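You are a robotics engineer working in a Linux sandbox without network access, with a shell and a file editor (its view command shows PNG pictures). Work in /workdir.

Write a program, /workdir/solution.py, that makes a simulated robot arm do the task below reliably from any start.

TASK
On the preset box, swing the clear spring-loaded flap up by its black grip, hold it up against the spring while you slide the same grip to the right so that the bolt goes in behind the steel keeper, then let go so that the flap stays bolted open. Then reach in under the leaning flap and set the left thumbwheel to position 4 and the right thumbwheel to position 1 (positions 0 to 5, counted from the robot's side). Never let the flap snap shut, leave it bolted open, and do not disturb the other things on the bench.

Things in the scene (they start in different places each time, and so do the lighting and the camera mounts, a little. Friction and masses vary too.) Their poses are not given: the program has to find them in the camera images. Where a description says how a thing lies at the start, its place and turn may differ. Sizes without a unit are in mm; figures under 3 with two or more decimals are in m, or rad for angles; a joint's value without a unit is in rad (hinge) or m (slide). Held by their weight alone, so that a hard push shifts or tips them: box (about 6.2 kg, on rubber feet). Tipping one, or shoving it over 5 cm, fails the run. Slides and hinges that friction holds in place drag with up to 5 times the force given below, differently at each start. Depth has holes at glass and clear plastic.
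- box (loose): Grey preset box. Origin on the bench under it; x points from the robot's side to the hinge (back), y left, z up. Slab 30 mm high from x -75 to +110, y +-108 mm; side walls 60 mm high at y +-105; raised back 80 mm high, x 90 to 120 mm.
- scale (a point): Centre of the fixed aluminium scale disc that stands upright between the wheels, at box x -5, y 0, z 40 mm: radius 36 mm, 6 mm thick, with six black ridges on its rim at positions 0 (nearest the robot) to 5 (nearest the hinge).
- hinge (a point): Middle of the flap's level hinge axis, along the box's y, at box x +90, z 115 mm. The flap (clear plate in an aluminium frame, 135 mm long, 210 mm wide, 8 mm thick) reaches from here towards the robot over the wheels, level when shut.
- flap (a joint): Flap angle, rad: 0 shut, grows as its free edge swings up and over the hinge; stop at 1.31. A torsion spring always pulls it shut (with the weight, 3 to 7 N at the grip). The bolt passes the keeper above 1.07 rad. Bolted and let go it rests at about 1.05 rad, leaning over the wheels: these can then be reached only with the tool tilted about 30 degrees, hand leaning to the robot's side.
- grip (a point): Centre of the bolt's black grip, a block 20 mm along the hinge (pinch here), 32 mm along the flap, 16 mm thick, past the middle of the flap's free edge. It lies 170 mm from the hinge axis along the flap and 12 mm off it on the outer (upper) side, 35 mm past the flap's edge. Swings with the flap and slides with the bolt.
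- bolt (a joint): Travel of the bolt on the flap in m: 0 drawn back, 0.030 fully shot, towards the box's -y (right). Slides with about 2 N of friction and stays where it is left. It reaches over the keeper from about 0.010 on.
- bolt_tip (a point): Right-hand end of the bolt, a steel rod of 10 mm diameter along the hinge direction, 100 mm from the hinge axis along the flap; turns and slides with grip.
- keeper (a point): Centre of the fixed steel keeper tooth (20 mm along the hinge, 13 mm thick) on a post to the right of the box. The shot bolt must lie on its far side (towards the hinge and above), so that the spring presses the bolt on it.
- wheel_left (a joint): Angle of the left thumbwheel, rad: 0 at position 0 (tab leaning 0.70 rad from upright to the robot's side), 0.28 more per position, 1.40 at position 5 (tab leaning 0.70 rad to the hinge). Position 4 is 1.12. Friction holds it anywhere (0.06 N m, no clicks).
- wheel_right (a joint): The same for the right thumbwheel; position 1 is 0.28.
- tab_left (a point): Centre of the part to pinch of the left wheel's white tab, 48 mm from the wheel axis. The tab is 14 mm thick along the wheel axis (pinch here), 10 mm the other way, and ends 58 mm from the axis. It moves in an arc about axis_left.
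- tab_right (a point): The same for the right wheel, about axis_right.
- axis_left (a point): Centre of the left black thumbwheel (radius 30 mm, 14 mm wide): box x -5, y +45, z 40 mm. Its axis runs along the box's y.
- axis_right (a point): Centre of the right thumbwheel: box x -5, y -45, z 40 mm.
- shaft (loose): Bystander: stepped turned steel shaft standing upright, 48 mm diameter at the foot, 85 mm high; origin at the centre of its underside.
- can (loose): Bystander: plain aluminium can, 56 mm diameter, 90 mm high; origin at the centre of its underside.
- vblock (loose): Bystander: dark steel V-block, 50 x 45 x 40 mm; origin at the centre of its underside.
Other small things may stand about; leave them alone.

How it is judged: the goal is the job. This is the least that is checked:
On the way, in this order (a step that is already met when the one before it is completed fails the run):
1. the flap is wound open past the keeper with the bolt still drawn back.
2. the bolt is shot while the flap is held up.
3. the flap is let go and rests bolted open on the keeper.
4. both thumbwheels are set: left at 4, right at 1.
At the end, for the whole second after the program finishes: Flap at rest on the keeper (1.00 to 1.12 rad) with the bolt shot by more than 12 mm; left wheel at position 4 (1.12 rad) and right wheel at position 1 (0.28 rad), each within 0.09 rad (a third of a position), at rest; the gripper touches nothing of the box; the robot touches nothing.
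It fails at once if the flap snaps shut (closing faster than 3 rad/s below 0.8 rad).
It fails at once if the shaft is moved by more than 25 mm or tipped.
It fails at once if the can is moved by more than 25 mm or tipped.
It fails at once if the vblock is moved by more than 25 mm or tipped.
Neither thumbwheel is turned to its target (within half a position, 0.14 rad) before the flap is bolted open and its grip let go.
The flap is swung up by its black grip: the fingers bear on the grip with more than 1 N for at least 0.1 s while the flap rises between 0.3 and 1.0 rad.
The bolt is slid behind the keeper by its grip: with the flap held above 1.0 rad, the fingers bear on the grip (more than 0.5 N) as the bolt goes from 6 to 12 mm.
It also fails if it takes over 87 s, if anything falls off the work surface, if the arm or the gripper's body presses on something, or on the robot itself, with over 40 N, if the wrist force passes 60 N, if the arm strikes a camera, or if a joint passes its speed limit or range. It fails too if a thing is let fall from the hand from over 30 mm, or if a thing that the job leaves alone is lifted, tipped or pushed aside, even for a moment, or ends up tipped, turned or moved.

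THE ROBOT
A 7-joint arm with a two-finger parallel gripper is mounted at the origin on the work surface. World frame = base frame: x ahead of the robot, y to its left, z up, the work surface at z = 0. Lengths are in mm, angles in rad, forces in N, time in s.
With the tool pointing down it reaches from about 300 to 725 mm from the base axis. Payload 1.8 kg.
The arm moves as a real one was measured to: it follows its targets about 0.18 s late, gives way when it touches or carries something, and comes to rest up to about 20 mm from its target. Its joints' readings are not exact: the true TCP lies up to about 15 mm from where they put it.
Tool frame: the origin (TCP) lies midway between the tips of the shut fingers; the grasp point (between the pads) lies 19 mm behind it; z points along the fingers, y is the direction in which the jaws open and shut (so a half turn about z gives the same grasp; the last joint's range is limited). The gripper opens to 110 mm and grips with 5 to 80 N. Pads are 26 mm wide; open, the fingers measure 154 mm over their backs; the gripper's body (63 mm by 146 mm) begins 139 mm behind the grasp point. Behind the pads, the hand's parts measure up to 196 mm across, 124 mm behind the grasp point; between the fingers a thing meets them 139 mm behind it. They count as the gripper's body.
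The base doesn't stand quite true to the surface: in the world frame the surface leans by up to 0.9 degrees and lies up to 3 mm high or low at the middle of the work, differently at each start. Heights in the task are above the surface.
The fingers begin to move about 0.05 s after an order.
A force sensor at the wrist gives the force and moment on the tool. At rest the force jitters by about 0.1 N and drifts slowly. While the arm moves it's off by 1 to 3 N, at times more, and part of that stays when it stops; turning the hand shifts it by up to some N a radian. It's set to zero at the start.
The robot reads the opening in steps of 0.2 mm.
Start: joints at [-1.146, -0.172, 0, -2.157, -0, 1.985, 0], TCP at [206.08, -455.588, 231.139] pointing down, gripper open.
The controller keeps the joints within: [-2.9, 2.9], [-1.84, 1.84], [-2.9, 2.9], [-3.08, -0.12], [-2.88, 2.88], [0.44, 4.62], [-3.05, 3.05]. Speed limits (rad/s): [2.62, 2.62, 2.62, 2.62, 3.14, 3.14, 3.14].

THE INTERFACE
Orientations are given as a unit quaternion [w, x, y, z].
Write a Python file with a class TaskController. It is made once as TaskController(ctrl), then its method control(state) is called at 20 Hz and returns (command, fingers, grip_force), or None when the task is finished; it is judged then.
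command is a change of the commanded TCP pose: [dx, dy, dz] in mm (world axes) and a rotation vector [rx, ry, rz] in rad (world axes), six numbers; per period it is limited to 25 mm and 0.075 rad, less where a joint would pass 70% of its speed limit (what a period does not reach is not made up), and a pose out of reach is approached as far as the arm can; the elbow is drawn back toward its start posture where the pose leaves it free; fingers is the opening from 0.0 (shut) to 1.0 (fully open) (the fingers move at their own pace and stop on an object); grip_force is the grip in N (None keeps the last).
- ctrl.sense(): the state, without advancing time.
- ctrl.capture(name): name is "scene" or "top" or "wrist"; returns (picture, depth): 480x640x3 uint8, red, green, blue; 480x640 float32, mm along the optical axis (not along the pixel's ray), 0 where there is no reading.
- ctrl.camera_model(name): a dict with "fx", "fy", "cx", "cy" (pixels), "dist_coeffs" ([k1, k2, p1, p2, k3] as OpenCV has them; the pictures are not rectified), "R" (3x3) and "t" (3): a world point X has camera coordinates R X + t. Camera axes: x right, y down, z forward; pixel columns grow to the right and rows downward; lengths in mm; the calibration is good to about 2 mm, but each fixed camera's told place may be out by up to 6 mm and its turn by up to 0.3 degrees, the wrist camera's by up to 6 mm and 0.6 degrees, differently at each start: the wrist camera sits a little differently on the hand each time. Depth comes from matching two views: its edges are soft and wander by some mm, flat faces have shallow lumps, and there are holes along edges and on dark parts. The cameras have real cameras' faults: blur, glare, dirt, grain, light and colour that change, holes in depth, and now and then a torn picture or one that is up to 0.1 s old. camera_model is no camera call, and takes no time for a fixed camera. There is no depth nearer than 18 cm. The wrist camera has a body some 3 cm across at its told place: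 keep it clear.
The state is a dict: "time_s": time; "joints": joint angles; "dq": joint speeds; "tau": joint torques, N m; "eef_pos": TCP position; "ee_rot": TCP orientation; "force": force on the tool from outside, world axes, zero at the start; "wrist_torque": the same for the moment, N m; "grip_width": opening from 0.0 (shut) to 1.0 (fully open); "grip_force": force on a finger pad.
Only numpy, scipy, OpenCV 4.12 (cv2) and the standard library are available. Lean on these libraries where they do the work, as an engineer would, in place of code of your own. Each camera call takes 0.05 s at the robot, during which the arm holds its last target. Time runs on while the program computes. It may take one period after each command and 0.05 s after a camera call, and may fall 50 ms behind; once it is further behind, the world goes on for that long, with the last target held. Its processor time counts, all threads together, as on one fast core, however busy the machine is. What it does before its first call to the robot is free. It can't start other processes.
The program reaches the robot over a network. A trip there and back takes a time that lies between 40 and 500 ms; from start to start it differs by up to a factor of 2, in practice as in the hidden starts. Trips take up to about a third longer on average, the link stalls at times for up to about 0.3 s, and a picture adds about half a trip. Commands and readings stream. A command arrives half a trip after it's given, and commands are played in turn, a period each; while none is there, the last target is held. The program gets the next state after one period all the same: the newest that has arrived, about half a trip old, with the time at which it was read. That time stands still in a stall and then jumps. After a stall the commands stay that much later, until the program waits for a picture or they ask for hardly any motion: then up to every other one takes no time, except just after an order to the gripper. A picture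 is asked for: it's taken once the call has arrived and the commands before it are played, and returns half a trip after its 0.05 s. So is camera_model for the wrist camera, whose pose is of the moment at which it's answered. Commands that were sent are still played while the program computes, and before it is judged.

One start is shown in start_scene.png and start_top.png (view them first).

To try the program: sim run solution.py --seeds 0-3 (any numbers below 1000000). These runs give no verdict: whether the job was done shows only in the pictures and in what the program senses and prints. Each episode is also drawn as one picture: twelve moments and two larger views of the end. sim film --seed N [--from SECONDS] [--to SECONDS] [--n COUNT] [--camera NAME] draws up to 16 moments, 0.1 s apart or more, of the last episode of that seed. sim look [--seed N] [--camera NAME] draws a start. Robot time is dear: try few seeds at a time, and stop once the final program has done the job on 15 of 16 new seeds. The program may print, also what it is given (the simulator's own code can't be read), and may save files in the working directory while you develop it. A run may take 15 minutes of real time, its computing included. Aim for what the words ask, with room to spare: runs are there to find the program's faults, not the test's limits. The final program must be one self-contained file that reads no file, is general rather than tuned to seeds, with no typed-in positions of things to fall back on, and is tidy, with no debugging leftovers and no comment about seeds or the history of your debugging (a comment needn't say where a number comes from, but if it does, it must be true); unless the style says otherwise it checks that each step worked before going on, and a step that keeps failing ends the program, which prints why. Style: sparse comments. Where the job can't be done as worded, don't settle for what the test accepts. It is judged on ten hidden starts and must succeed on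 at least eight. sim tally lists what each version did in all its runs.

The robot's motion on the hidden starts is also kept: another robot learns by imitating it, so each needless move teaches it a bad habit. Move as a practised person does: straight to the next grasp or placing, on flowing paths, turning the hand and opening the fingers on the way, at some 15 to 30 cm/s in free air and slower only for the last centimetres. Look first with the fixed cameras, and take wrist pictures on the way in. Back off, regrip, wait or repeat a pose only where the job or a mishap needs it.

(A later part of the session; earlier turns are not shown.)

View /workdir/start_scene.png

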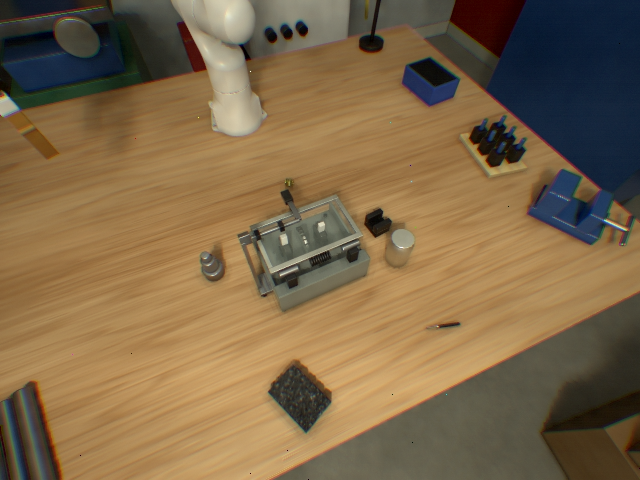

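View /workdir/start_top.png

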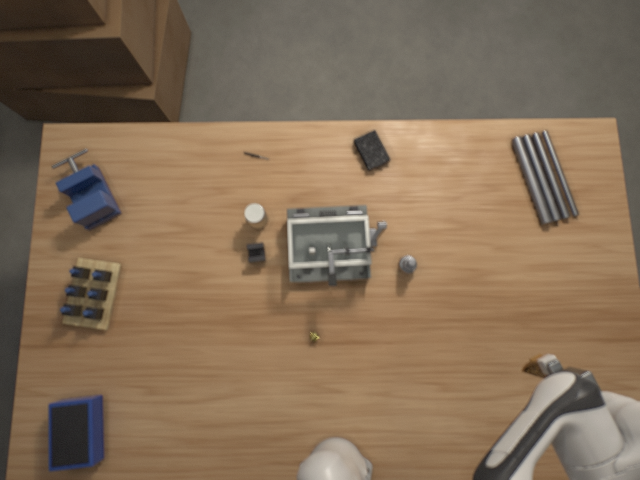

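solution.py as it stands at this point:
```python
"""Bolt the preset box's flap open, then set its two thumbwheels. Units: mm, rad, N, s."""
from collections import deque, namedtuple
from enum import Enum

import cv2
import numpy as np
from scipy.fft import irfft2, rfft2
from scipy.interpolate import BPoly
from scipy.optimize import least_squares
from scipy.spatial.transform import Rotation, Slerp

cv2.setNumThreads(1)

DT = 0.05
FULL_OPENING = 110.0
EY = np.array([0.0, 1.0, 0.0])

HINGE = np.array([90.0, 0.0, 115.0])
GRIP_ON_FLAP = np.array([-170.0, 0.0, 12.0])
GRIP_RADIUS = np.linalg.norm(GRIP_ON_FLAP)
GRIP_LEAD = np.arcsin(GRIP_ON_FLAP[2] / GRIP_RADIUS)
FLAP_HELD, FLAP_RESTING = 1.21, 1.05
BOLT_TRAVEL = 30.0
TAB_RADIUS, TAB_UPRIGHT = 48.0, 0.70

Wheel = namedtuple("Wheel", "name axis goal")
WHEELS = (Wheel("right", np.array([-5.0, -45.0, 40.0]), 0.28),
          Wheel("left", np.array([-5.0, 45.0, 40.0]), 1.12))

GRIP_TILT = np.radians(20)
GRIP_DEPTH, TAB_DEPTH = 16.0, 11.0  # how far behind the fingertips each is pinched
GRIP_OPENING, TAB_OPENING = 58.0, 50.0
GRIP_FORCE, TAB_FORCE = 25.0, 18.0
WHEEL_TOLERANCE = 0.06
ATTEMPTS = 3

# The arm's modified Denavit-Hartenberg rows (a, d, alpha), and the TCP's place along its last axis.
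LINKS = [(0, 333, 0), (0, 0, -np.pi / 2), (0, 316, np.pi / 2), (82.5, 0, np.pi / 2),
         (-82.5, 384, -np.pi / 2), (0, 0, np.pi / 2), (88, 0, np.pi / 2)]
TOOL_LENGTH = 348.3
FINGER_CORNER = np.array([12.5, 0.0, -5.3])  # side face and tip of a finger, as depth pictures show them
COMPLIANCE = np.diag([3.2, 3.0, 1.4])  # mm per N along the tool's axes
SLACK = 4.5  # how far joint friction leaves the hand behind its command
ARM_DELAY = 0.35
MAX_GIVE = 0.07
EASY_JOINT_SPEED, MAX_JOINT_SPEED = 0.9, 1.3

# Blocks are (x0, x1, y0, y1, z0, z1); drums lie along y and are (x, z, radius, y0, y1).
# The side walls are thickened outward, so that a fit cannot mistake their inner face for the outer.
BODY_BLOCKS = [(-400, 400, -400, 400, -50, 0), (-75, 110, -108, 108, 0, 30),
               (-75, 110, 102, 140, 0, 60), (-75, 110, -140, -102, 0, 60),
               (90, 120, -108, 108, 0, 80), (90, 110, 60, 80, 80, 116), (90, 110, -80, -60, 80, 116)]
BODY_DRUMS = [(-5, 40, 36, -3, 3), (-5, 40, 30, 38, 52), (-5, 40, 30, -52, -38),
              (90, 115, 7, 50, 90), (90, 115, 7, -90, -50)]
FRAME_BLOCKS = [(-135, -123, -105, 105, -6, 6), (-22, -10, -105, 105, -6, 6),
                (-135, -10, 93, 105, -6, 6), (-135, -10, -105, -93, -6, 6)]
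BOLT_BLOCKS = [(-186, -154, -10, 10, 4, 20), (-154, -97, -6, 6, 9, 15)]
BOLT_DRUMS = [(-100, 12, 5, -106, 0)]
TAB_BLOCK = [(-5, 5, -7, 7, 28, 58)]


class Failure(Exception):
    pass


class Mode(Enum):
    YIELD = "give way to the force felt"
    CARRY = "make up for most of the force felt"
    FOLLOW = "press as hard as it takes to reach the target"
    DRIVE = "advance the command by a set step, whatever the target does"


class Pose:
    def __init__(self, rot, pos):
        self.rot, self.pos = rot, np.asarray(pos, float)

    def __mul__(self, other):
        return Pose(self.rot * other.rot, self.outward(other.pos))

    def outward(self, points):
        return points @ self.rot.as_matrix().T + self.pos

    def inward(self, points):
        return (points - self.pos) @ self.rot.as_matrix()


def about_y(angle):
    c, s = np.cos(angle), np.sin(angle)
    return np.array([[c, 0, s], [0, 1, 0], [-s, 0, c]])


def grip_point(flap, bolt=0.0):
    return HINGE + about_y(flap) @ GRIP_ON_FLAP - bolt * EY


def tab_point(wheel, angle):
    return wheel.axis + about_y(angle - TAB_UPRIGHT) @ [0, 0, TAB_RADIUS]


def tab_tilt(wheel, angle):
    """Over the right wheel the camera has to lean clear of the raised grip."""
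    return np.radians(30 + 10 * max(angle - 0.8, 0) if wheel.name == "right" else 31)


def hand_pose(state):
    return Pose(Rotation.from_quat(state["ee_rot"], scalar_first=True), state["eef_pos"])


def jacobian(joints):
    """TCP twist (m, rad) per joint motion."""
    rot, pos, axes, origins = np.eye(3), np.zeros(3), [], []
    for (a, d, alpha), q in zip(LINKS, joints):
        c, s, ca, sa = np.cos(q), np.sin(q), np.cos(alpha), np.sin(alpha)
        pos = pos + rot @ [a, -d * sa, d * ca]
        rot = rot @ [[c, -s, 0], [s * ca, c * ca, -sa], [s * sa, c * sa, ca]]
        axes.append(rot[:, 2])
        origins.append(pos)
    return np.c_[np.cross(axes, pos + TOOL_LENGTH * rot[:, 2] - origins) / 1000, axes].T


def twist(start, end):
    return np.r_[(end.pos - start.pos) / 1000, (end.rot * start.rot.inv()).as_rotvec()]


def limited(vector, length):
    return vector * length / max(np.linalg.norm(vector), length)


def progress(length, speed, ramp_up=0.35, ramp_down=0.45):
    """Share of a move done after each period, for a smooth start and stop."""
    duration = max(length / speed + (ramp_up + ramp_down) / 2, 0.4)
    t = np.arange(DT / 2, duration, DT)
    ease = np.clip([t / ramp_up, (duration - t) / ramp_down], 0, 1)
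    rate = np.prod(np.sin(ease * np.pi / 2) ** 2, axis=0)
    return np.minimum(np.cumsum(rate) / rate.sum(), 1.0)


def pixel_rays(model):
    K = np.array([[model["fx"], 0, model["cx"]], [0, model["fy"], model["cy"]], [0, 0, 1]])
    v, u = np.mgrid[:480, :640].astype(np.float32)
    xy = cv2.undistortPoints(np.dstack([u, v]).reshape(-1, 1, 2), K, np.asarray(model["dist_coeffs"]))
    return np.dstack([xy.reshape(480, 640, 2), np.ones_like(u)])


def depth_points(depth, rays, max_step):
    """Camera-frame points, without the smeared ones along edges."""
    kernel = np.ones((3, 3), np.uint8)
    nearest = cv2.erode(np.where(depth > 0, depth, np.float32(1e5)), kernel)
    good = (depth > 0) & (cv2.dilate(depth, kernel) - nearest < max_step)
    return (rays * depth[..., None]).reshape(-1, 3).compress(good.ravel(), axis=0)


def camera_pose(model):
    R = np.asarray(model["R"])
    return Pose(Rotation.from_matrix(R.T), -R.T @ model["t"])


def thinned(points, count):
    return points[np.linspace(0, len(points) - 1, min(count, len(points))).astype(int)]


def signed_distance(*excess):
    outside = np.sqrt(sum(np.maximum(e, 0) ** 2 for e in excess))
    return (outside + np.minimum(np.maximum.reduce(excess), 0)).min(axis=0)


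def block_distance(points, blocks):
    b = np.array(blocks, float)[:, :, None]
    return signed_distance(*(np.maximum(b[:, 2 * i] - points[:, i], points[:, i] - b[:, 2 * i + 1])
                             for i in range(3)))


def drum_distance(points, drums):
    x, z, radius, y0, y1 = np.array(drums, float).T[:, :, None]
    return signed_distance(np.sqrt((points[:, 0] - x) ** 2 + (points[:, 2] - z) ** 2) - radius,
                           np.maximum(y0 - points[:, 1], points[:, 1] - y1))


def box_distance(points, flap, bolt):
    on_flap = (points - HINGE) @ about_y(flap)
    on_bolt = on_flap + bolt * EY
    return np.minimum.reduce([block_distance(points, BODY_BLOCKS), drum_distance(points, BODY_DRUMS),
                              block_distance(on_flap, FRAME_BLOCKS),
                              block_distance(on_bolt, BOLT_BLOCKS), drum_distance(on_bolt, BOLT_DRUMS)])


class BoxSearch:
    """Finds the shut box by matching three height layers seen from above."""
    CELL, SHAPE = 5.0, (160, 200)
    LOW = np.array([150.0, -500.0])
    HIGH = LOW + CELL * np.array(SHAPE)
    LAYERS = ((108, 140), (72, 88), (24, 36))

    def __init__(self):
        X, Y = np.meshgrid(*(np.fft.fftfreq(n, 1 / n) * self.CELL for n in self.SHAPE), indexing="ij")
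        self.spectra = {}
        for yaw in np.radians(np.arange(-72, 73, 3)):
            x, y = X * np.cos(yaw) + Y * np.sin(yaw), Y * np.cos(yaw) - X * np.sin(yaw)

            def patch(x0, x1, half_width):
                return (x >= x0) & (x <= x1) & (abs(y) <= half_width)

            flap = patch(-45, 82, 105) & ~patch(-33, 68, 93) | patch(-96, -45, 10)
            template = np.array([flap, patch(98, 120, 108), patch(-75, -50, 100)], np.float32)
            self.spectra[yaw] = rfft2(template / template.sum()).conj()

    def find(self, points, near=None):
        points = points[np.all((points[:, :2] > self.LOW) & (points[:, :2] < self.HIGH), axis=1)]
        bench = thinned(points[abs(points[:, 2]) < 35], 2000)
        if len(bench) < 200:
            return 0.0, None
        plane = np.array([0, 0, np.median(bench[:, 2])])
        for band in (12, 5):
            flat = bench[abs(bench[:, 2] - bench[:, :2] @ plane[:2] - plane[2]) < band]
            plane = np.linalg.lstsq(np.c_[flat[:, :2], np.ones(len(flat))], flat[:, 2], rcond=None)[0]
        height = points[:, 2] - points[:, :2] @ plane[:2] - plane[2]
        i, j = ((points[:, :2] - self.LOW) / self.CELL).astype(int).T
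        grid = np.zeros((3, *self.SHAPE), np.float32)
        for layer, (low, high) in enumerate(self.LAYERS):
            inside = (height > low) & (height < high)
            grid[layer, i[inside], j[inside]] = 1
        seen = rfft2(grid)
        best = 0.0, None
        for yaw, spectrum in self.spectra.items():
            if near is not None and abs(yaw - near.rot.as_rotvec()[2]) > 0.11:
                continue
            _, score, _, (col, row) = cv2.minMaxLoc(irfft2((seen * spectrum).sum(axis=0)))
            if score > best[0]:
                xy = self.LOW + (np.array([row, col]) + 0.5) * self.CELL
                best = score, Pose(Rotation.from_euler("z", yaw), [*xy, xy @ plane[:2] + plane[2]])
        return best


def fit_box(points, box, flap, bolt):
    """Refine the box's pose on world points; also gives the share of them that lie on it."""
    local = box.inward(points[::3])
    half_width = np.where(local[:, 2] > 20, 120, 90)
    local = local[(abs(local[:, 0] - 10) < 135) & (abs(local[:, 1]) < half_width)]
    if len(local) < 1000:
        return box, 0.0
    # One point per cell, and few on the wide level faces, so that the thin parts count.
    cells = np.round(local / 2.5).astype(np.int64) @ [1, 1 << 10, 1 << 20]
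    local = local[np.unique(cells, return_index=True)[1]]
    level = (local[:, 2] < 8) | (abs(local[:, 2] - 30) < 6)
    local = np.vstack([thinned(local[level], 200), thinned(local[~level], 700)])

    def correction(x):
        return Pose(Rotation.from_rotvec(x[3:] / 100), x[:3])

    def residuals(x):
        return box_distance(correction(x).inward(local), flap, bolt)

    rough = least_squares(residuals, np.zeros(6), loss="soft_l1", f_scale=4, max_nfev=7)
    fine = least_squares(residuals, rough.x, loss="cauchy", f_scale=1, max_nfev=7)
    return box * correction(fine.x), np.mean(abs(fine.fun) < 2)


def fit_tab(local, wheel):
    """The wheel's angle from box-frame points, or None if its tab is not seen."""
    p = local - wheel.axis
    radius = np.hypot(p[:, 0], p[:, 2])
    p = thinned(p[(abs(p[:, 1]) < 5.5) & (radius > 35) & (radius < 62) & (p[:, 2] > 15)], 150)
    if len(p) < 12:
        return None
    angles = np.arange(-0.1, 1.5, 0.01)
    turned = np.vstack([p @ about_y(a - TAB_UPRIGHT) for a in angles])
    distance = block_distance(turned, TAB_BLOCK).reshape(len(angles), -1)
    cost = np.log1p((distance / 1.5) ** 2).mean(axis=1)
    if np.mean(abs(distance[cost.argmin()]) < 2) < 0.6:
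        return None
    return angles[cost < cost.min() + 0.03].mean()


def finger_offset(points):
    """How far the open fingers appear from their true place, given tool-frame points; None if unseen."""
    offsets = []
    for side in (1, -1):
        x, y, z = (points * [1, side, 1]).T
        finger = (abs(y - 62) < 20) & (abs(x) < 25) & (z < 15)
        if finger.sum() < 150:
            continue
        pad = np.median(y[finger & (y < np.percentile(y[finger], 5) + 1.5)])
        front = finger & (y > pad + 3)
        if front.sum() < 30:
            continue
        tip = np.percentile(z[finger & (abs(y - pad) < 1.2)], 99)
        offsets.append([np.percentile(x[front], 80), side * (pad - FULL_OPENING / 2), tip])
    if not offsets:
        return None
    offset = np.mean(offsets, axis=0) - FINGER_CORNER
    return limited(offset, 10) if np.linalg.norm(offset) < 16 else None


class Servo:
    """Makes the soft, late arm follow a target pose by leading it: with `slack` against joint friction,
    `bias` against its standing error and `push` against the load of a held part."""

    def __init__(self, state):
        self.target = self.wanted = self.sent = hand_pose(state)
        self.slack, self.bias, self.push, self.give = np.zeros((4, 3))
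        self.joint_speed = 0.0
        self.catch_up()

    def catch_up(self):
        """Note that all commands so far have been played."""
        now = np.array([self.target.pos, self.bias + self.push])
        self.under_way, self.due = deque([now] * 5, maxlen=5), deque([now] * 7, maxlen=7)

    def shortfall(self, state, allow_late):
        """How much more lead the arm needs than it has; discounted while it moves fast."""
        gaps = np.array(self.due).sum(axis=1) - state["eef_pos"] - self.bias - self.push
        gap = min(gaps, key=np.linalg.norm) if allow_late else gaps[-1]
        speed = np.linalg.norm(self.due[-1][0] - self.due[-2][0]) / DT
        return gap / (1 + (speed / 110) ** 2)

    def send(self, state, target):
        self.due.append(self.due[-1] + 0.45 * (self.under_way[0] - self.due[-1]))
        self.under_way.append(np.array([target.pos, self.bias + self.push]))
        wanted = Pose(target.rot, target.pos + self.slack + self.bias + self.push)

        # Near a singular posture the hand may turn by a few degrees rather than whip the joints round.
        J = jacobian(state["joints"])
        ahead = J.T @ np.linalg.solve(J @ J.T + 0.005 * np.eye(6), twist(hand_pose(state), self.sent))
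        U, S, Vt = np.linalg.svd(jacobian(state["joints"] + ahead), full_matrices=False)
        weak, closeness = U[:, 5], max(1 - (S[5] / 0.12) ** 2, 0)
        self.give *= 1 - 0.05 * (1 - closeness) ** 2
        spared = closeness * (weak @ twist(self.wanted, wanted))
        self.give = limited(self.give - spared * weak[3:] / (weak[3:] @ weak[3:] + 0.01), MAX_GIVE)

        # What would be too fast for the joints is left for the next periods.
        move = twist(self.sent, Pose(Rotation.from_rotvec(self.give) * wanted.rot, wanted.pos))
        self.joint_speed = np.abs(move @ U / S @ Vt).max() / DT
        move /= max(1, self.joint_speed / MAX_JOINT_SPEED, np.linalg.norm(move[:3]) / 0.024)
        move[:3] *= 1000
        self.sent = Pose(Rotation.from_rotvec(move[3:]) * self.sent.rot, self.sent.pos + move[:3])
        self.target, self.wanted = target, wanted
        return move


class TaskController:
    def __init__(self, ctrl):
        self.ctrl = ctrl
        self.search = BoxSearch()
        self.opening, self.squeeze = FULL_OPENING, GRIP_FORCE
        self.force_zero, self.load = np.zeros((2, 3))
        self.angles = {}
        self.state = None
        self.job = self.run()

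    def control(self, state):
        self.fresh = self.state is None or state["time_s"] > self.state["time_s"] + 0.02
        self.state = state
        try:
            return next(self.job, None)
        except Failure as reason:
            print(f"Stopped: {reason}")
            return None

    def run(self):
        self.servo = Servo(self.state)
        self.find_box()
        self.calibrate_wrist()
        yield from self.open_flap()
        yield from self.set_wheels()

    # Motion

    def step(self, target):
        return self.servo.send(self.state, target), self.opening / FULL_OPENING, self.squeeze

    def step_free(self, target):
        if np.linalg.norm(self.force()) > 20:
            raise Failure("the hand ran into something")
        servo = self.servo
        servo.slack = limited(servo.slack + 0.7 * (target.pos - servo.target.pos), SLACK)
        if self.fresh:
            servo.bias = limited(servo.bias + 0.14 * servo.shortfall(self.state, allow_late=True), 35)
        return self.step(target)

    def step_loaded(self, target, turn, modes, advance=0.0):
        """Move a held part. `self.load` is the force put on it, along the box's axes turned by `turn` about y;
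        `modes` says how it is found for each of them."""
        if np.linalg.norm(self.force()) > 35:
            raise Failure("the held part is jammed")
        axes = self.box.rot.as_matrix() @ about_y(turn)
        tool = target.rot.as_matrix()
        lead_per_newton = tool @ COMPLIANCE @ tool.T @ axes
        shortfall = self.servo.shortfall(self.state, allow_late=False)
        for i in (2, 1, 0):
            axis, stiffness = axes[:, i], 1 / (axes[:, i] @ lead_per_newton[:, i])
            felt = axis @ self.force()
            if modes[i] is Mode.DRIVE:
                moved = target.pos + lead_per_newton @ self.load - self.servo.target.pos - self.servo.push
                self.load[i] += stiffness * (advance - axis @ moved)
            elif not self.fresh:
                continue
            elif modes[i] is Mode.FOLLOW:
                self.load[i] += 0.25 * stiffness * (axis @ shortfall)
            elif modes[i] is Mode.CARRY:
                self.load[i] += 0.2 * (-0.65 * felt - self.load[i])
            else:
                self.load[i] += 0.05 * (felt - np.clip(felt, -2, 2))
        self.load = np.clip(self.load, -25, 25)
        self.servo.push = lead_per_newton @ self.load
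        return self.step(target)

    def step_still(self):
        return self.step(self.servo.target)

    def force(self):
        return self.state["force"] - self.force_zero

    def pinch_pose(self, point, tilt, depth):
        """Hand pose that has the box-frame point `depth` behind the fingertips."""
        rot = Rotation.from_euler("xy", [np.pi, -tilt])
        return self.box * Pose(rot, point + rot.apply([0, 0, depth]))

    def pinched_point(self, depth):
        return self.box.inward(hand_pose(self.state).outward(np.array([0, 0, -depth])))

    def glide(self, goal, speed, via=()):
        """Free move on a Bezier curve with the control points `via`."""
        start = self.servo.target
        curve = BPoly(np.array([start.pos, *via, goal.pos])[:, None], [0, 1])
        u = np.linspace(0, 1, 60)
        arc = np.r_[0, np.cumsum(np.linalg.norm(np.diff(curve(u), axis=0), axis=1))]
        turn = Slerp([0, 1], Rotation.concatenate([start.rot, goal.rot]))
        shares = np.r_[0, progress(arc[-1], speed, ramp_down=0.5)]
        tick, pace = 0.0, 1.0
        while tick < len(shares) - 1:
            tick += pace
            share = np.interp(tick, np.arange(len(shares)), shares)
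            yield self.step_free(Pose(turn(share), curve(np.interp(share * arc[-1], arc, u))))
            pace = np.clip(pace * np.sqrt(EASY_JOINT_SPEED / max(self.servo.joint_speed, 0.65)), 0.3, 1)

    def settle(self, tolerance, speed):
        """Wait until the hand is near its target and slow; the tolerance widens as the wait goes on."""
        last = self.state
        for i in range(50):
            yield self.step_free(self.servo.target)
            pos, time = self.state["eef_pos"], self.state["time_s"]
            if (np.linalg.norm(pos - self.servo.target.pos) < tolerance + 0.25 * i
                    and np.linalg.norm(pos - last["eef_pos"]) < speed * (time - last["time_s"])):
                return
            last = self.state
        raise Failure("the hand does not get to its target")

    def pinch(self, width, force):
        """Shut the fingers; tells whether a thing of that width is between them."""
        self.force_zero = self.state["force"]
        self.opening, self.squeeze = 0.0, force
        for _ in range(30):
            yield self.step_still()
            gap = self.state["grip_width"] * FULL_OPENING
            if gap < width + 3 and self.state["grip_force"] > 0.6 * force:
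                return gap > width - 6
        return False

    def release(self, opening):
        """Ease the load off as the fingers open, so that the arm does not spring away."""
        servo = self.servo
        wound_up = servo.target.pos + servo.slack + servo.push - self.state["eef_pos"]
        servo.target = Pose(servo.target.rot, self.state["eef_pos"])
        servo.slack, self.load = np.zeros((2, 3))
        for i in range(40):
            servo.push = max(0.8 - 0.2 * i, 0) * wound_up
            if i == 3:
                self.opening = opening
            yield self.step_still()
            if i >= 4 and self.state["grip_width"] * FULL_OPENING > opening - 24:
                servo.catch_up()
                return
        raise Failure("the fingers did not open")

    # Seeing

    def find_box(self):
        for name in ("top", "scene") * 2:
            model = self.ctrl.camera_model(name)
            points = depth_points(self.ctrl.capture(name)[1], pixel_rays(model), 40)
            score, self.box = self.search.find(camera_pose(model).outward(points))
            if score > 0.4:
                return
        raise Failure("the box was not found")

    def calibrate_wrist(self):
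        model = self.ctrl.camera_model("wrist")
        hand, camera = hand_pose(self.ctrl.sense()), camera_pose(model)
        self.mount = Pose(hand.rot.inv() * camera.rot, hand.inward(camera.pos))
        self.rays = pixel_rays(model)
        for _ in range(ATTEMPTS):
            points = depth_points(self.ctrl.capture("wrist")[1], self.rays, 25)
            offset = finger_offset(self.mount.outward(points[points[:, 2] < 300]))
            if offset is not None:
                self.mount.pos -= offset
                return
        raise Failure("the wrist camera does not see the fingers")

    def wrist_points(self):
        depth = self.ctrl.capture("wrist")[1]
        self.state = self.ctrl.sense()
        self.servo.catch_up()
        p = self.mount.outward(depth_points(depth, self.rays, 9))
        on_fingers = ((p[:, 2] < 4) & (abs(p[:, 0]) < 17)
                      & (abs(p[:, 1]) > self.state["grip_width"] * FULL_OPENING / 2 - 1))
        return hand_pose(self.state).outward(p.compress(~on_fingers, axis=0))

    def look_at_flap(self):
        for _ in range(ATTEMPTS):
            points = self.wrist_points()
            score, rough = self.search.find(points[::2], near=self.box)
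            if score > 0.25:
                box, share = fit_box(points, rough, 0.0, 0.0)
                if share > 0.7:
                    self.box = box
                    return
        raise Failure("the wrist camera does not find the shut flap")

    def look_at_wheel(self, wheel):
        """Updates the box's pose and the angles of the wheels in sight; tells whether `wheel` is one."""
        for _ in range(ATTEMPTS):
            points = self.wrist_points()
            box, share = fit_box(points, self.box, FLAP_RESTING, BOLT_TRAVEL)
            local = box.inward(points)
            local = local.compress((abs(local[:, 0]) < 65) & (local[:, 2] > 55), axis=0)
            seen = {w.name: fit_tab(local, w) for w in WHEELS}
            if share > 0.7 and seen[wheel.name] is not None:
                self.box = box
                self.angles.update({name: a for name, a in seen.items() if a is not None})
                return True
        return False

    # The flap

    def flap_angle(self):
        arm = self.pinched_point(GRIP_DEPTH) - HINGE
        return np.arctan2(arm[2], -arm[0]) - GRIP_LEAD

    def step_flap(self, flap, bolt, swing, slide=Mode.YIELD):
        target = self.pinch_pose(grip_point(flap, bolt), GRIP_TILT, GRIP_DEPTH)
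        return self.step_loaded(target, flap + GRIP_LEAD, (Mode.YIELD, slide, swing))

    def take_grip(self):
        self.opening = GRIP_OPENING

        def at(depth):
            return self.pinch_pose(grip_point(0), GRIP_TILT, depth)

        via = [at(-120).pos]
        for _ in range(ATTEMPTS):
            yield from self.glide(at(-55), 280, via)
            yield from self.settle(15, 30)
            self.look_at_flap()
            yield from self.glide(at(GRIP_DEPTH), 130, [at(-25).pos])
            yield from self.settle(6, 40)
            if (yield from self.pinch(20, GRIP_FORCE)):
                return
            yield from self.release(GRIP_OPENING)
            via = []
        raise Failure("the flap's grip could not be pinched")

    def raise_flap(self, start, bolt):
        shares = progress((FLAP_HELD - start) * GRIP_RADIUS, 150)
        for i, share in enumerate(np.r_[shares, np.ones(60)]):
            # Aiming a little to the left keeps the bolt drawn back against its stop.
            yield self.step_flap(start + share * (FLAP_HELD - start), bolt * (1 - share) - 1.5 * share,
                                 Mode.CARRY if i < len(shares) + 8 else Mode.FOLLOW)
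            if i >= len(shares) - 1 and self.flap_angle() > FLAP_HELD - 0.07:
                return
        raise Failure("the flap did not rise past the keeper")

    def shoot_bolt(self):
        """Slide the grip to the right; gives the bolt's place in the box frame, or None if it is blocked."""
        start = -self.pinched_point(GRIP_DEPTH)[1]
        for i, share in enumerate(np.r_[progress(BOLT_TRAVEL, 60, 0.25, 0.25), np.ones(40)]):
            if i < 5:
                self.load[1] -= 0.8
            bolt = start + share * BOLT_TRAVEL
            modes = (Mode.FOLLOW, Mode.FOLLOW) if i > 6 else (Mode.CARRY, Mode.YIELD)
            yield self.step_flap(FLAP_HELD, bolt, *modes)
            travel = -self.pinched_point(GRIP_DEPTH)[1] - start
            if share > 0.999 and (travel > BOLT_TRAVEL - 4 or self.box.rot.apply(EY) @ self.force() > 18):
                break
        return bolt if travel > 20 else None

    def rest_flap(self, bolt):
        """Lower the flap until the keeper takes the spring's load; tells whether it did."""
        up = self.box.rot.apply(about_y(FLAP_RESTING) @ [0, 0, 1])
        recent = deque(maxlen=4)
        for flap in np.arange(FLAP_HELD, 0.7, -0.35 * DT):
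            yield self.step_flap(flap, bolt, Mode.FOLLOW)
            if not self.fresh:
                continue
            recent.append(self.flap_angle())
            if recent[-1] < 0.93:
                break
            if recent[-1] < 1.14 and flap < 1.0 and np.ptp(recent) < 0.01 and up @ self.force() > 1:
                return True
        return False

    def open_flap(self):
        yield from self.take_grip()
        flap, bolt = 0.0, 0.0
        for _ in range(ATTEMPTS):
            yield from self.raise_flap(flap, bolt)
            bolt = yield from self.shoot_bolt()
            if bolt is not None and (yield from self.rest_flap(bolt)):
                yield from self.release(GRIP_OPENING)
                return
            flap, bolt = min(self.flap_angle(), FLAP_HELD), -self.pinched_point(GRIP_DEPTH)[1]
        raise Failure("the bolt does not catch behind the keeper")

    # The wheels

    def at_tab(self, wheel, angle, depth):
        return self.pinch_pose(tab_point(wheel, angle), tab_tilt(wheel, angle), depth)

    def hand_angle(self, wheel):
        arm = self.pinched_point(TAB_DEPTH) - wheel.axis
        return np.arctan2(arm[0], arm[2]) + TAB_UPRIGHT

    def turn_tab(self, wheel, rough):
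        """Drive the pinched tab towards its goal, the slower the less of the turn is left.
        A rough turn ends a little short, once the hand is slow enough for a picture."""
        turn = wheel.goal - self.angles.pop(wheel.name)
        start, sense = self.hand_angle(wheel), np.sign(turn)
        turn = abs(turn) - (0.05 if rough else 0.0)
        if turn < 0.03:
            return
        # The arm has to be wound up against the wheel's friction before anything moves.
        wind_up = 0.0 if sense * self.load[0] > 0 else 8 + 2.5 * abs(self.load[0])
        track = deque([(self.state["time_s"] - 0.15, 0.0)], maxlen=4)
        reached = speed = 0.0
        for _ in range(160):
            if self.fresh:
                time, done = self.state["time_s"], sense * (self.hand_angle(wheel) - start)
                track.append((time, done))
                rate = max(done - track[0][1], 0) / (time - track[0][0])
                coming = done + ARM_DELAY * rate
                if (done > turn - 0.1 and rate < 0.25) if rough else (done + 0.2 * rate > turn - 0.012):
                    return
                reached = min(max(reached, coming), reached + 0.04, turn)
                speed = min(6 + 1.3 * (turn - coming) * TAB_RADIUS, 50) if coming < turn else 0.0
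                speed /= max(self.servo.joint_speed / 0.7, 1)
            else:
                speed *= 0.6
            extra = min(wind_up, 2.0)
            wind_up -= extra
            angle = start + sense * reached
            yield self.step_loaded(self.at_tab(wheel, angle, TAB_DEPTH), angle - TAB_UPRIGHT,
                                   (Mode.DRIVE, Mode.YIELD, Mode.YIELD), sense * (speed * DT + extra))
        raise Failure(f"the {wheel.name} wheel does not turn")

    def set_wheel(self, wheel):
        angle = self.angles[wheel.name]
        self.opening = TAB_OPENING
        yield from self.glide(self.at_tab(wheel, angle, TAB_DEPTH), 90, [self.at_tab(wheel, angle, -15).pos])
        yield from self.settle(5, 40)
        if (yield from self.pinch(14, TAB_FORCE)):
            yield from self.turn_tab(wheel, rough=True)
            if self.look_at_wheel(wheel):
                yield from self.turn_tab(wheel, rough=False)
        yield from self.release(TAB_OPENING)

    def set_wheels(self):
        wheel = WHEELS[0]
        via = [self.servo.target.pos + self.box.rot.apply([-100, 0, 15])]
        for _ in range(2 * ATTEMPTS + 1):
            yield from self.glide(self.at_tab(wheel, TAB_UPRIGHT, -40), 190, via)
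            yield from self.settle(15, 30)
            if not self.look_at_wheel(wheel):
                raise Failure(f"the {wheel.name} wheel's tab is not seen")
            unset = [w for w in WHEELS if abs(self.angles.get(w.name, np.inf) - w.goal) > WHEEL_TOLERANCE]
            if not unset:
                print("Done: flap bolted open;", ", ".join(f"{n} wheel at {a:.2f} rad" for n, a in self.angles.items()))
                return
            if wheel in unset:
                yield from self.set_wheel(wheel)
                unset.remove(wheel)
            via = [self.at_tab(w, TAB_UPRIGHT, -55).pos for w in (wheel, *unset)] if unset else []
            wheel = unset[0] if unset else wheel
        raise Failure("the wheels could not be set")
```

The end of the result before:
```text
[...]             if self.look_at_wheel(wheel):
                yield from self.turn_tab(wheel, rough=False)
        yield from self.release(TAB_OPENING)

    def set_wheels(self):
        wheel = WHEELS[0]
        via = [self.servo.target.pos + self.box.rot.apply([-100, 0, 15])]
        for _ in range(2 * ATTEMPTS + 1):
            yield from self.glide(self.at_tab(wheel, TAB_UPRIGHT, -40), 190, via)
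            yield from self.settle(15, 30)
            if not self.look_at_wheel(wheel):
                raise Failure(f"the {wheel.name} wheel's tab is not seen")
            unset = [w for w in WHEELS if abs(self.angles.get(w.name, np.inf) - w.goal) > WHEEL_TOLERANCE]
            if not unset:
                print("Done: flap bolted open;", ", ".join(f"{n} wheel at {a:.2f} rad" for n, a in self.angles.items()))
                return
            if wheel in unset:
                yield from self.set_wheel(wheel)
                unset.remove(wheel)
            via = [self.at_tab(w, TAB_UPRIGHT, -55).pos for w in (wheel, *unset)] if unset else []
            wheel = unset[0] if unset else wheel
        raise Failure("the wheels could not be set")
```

```bash
cd /workdir; python3 - <<'E'
s=open('solution.py').read()
def rep(a,b):
    global s
    assert s.count(a)==1,(s.count(a),a);s=s.replace(a,b)
def span(a,b,new):
    global s
    i=s.index(a);j=s.index(b,i);s=s[:i]+new+s[j:]
span("    def turn_tab(self","        if turn < 0.03",'''    def turn_tab(self, wheel, end, rough):
        """Drive the hand along the tab's arc to the angle `end`, the slower the less of the turn is left.
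        A rough turn stops a little short, once the hand is slow enough for a picture."""
        start = self.hand_angle(wheel)
        sense, turn = np.sign(end - start), abs(end - start) - (0.05 if rough else 0.0)
''')
rep("""                if (done > turn - 0.1 and rate < 0.25) if rough else (done + 0.2 * rate > turn - 0.012):
""","""                nearly_there = done > turn - 0.1 and rate < 0.25
                if nearly_there if rough else done + 0.2 * rate > turn - 0.012:
""")
s=s[:s.index("        if (yield from self.pinch(14")]+'''        if (yield from self.pinch(14, TAB_FORCE)):
            end = self.hand_angle(wheel) + wheel.goal - angle
            yield from self.turn_tab(wheel, end, rough=True)
            if self.look_at_wheel(wheel):
                end = self.hand_angle(wheel) + wheel.goal - self.angles[wheel.name]
            yield from self.turn_tab(wheel, end, rough=False)
        yield from self.release(TAB_OPENING)
        del self.angles[wheel.name]  # unknown until it has been seen again

    def hover_over(self, wheel, via):
        for view in (0.0, 0.25, -0.25):
            yield from self.glide(self.at_tab(wheel, TAB_UPRIGHT + view, -40), 190, via)
            yield from self.settle(15, 30)
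            if self.look_at_wheel(wheel):
                return
            via = []
        raise Failure(f"the {wheel.name} wheel's tab is not seen")

    def set_wheels(self):
        wheel = WHEELS[0]
        via = [self.servo.target.pos + self.box.rot.apply([-100, 0, 15])]
        for _ in range(2 * ATTEMPTS + 1):
            yield from self.hover_over(wheel, via)
            unset = [w for w in WHEELS if abs(self.angles.get(w.name, np.inf) - w.goal) > WHEEL_TOLERANCE]
            if not unset:
                return
            if wheel in unset:
                yield from self.set_wheel(wheel)
                unset.remove(wheel)
            via = [self.at_tab(w, TAB_UPRIGHT, -55).pos for w in (wheel, *unset)] if unset else []
            wheel = unset[0] if unset else wheel
        raise Failure("the wheels could not be set")
'''
rep("""        yield from self.set_wheels()
""","""        yield from self.set_wheels()
        print("Done: flap bolted open, wheels at {left:.2f} rad (left) and {right:.2f} rad (right)".format(**self.angles))
""".replace('''print("Done: flap bolted open, wheels at {left:.2f} rad (left) and {right:.2f} rad (right)".format(**self.angles))''','''print("Done: flap bolted open, left wheel {left:.2f} rad, right wheel {right:.2f} rad".format(**self.angles))'''))
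rep("MAX_GIVE = 0.07","MAX_GIVE = 0.07  # how far the hand may turn from its target to spare the joints")
open('solution.py','w').write(s)
E
sim run solution.py --seeds 100-107 | grep -v drawn
```

```text
seed 100: ran (25.36 s, 0.55 s of it while the program computed)
  peaks (forces smoothed over 0.04 s; joint_speed as a share of its limit): {'wrist_N': 11.03, 'joint_speed': 0.33}
  printed:
    Done: flap bolted open, left wheel 1.13 rad, right wheel 0.29 rad
seed 101: ran (26.27 s, 0.67 s of it while the program computed)
  peaks (forces smoothed over 0.04 s; joint_speed as a share of its limit): {'wrist_N': 17.77, 'joint_speed': 0.32}
  printed:
    Done: flap bolted open, left wheel 1.13 rad, right wheel 0.31 rad
seed 102: ran (27.18 s, 0.73 s of it while the program computed)
  peaks (forces smoothed over 0.04 s; joint_speed as a share of its limit): {'wrist_N': 16.81, 'joint_speed': 0.33}
  printed:
    Done: flap bolted open, left wheel 1.13 rad, right wheel 0.28 rad
seed 103: ran (25.05 s, 0.77 s of it while the program computed)
  peaks (forces smoothed over 0.04 s; joint_speed as a share of its limit): {'wrist_N': 15.24, 'joint_speed': 0.31}
  printed:
    Done: flap bolted open, left wheel 1.11 rad, right wheel 0.31 rad
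seed 104: ran (25.88 s, 0.45 s of it while the program computed)
  peaks (forces smoothed over 0.04 s; joint_speed as a share of its limit): {'wrist_N': 10.86, 'joint_speed': 0.44}
  printed:
    Done: flap bolted open, left wheel 1.13 rad, right wheel 0.31 rad
seed 105: ran (33.18 s, 0.5 s of it while the program computed)
  peaks (forces smoothed over 0.04 s; joint_speed as a share of its limit): {'wrist_N': 11.15, 'joint_speed': 0.3}
  printed:
    Done: flap bolted open, left wheel 1.13 rad, right wheel 0.28 rad
seed 106: ran (26.46 s, 0.41 s of it while the program computed)
  peaks (forces smoothed over 0.04 s; joint_speed as a share of its limit): {'wrist_N': 14.72, 'joint_speed': 0.33}
  printed:
    Done: flap bolted open, left wheel 1.14 rad, right wheel 0.27 rad
seed 107: ran (24.27 s, 0.66 s of it while the program computed)
  peaks (forces smoothed over 0.04 s; joint_speed as a share of its limit): {'wrist_N': 10.39, 'joint_speed': 0.27}
  printed:
    Done: flap bolted open, left wheel 1.14 rad, right wheel 0.26 rad
8 run
```

```bash
cd /workdir; sim run solution.py --seeds 108-115 | grep -v drawn; sim tally | tail -22; ls -t pics | head -18
```

```text
seed 108: ran (26.82 s, 0.79 s of it while the program computed)
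  peaks (forces smoothed over 0.04 s; joint_speed as a share of its limit): {'wrist_N': 10.6, 'joint_speed': 0.69}
  printed:
    Done: flap bolted open, left wheel 1.14 rad, right wheel 0.28 rad
seed 109: ran (27.37 s, 0.86 s of it while the program computed)
  peaks (forces smoothed over 0.04 s; joint_speed as a share of its limit): {'wrist_N': 11.71, 'joint_speed': 0.51}
  printed:
    Done: flap bolted open, left wheel 1.10 rad, right wheel 0.27 rad
seed 110: ran (25.04 s, 0.71 s of it while the program computed)
  peaks (forces smoothed over 0.04 s; joint_speed as a share of its limit): {'wrist_N': 13.25, 'joint_speed': 0.41}
  printed:
    Done: flap bolted open, left wheel 1.14 rad, right wheel 0.31 rad
seed 111: ran (25.9 s, 0.76 s of it while the program computed)
  peaks (forces smoothed over 0.04 s; joint_speed as a share of its limit): {'wrist_N': 13.85, 'joint_speed': 0.24}
  printed:
    Done: flap bolted open, left wheel 1.13 rad, right wheel 0.28 rad
seed 112: ran (25.02 s, 0.35 s of it while the program computed)
  peaks (forces smoothed over 0.04 s; joint_speed as a share of its limit): {'wrist_N': 10.43, 'joint_speed': 0.38}
  printed:
    Done: flap bolted open, left wheel 1.11 rad, right wheel 0.26 rad
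seed 113: ran (25.0 s, 0.47 s of it while the program computed)
  peaks (forces smoothed over 0.04 s; joint_speed as a share of its limit): {'wrist_N': 10.48, 'joint_speed': 0.31}
  printed:
    Done: flap bolted open, left wheel 1.11 rad, right wheel 0.30 rad
seed 114: ran (23.33 s, 0.33 s of it while the program computed)
  peaks (forces smoothed over 0.04 s; joint_speed as a share of its limit): {'wrist_N': 9.36, 'joint_speed': 0.32}
  printed:
    Done: flap bolted open, left wheel 1.12 rad, right wheel 0.31 rad
seed 115: ran (26.57 s, 0.86 s of it while the program computed)
  peaks (forces smoothed over 0.04 s; joint_speed as a share of its limit): {'wrist_N': 10.71, 'joint_speed': 0.35}
  printed:
    Done: flap bolted open, left wheel 1.10 rad, right wheel 0.27 rad
8 run
versions 1-2: 2 runs
version 3, cap.py: 10 runs, on seeds 1-10; peak wrist force 0 N, highest fall 0 mm, largest shift of a thing to be left alone 0 mm
version 4, dev.py: 1 runs, on seeds 0; peak wrist force 15 N, highest fall 0 mm, largest shift of a thing to be left alone 0 mm
version 5, dev.py: 1 runs, on seeds 0; peak wrist force 13 N, highest fall 0 mm, largest shift of a thing to be left alone 0 mm
version 6, dev.py: 3 runs, on seeds 0-2; peak wrist force 12 N, highest fall 0 mm, largest shift of a thing to be left alone 0 mm
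version 7, dev.py: 4 runs, on seeds 0,2-4; peak wrist force 12 N, highest fall 0 mm, largest shift of a thing to be left alone 0 mm
version 8, dev.py: 3 runs, on seeds 0,2-3; peak wrist force 11 N, highest fall 0 mm, largest shift of a thing to be left alone 0 mm
version 9, dev.py: 4 runs, on seeds 0,2,5-6; peak wrist force 12 N, highest fall 0 mm, largest shift of a thing to be left alone 0 mm
version 10, dev.py: 2 runs, on seeds 0,5; peak wrist force 12 N, highest fall 0 mm, largest shift of a thing to be left alone 0 mm
version 11, dev.py: 6 runs, on seeds 7-12; peak wrist force 14 N, highest fall 0 mm, largest shift of a thing to be left alone 0 mm
version 12, dev.py: 5 runs, on seeds 8,12-15; peak wrist force 13 N, highest fall 0 mm, largest shift of a thing to be left alone 0 mm
version 13, dev.py: 4 runs, on seeds 10-11,15-16; peak wrist force 15 N, highest fall 0 mm, largest shift of a thing to be left alone 0 mm
version 14, solution.py as it stands: 16 runs, on seeds 100-115; peak wrist force 18 N, highest fall 0 mm, largest shift of a thing to be left alone 0 mm
film_61_115.png
film_61_114.png
film_61_113.png
film_61_112.png
film_61_111.png
film_61_110.png
film_61_109.png
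film_61_108.png
film_53_107.png
film_53_106.png
film_53_105.png
film_53_104.png
film_53_103.png
film_53_102.png
film_53_101.png
film_53_100.png
part_0_15.png
film_45_16.png
```

```bash
cd /workdir; python3 - <<'E'
import cv2,glob,numpy as np
fs=sorted(glob.glob('pics/film_*_1[01][0-9].png'),key=lambda f:f[-7:])
T=[]
for f in fs:
    im=cv2.imread(f);w=cv2.resize(im[675:,:600],(320,240),interpolation=cv2.INTER_AREA);t=cv2.resize(im[800:1000,830:1010],(216,240),interpolation=cv2.INTER_CUBIC)
    x=np.hstack([w,t]);cv2.putText(x,f[-7:-4],(270,20),0,.6,(0,0,255),2);T.append(x)
cv2.imwrite('d/v.png',np.vstack([np.hstack(T[i:i+4]) for i in range(0,16,4)]))
E
sim film --seed 105 --from 14 --to 32 --n 16 --camera wrist; sim film --seed 101 --from 4 --to 12 --n 12 --camera wrist
```

View /workdir/d/v.png

```text
picture: /workdir/pics/part_1_105.png
picture: /workdir/pics/part_2_101.png
```

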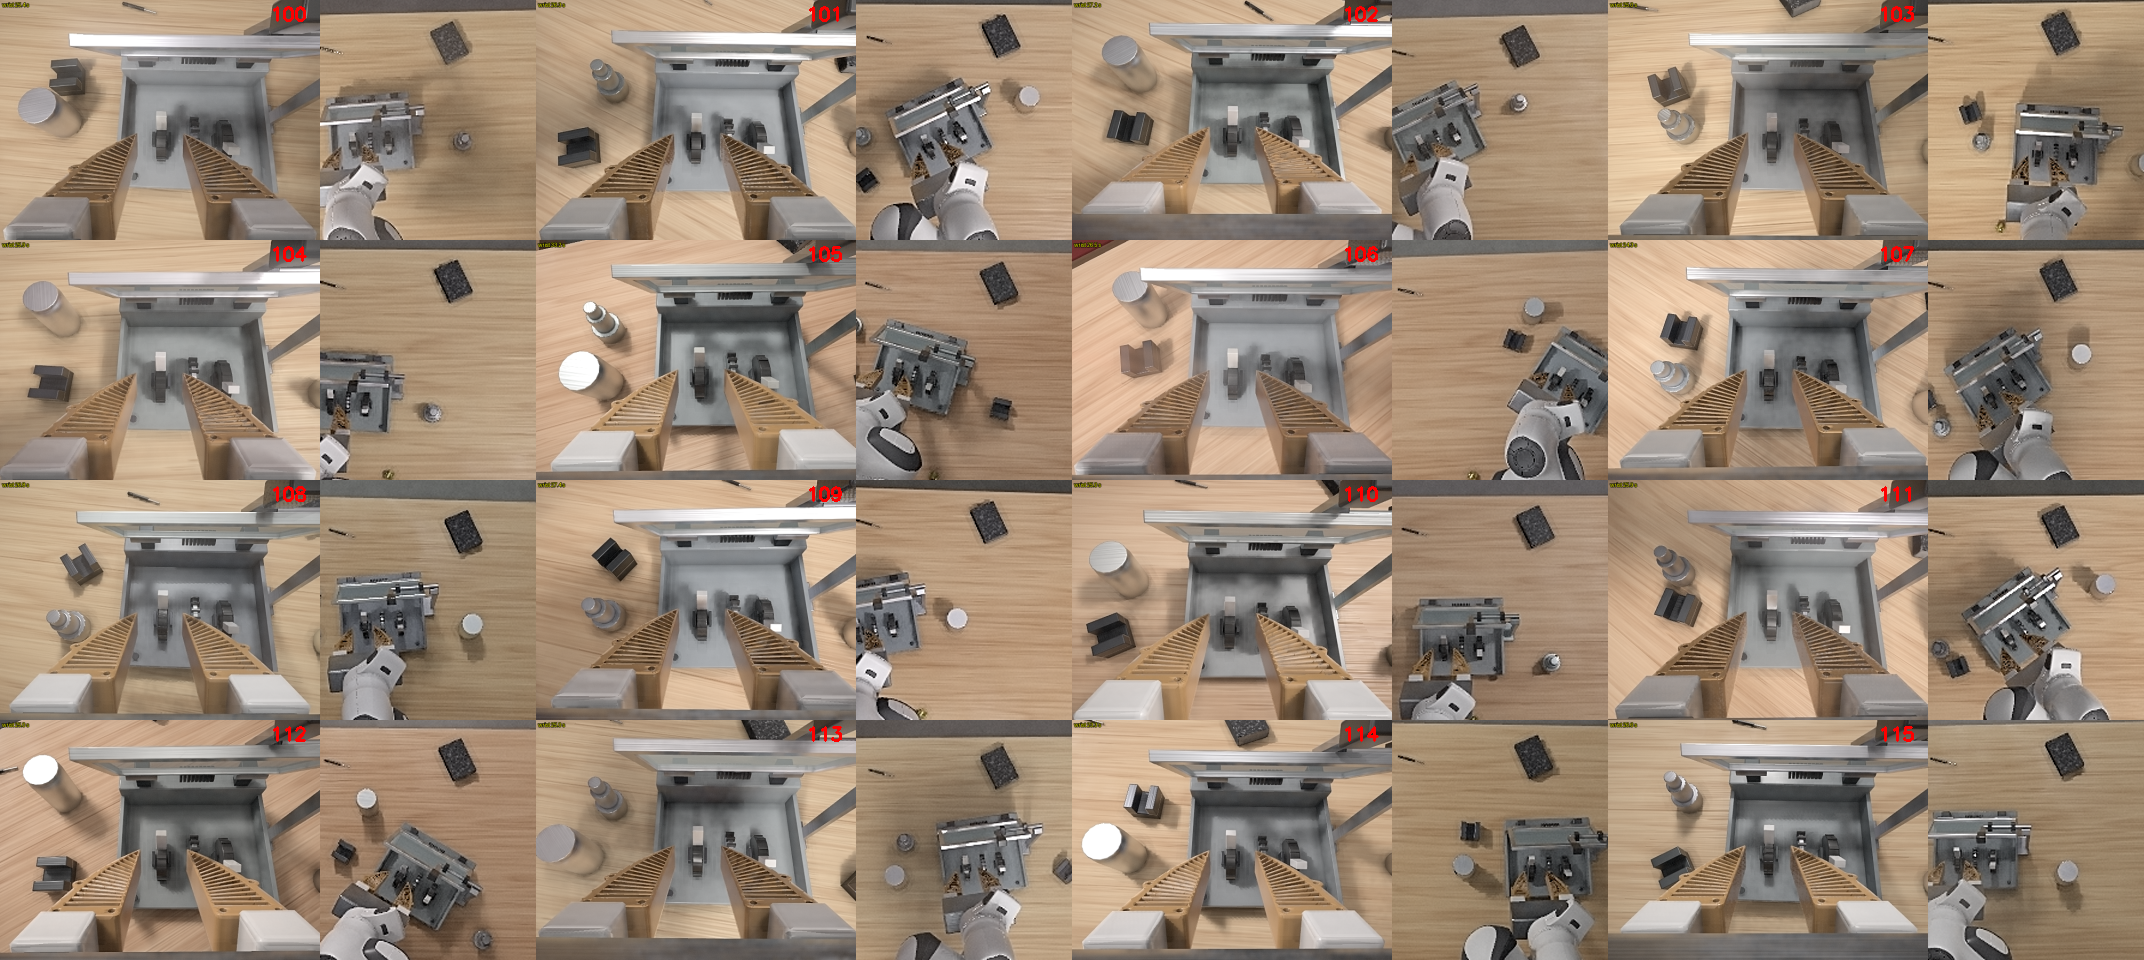

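View /workdir/pics/part_1_105.png

View /workdir/pics/part_2_101.png

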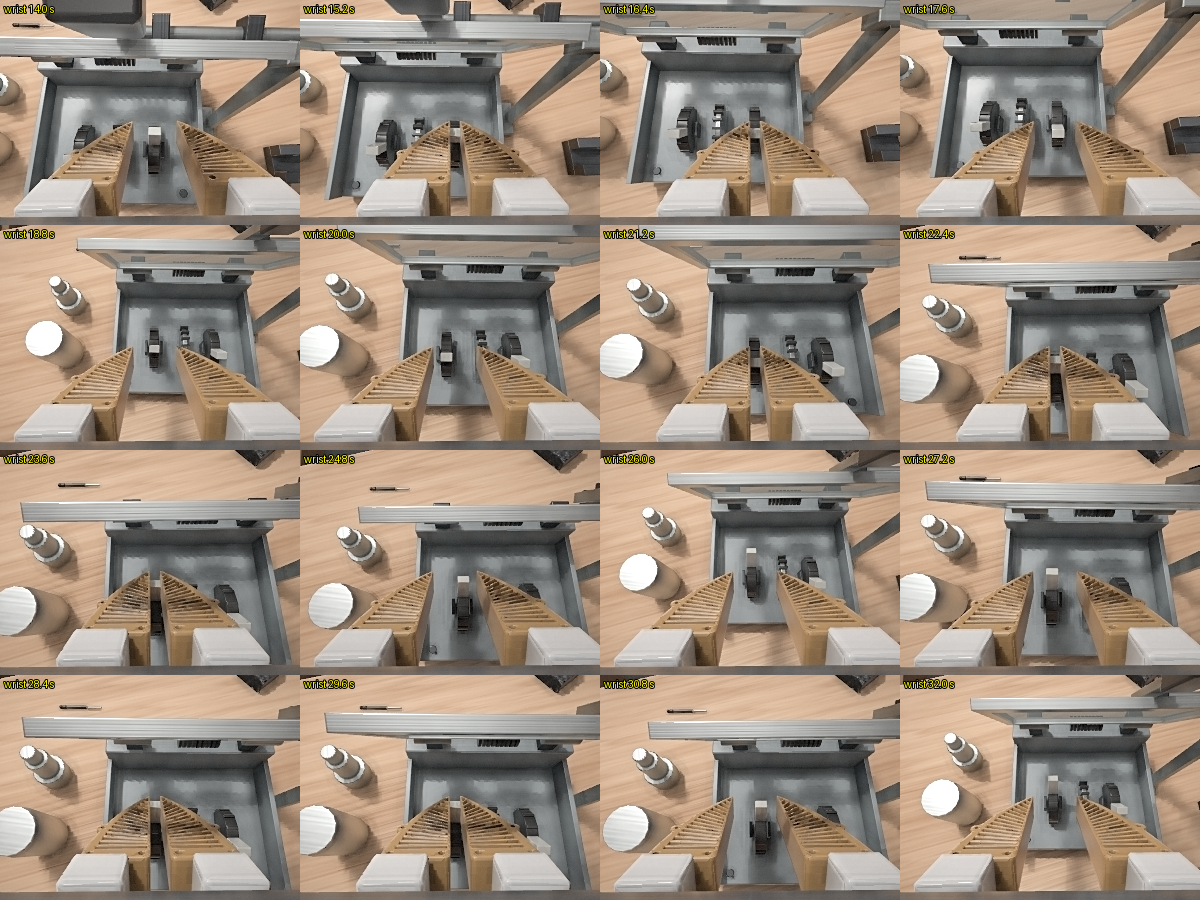

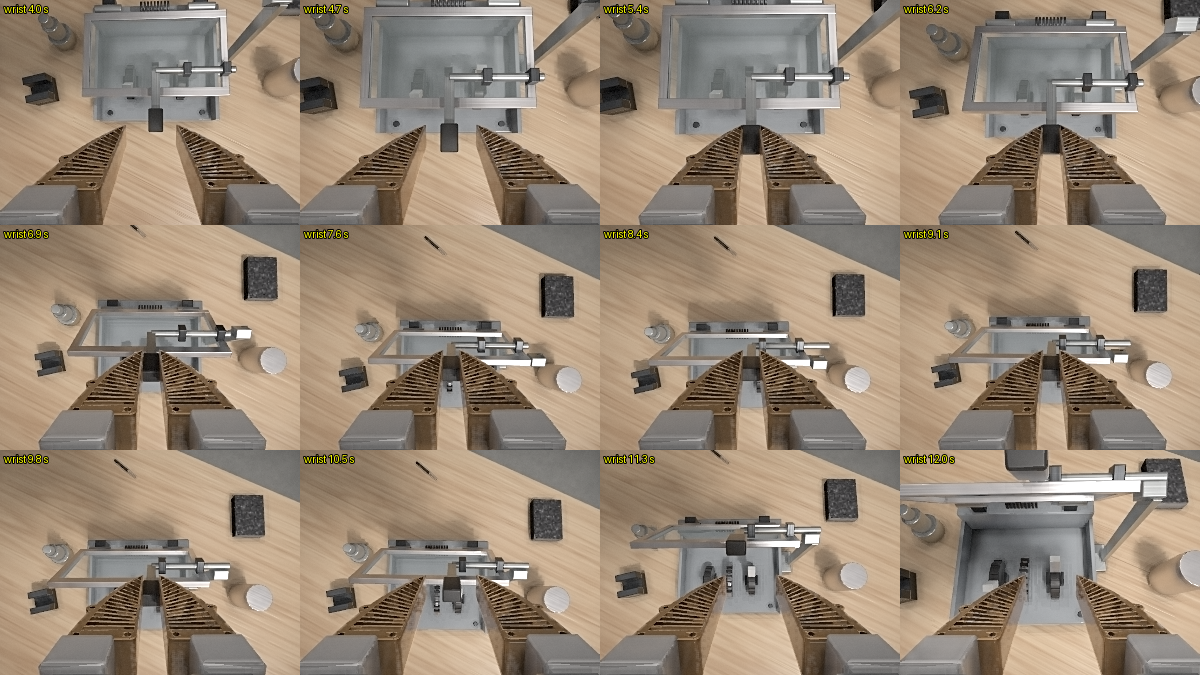

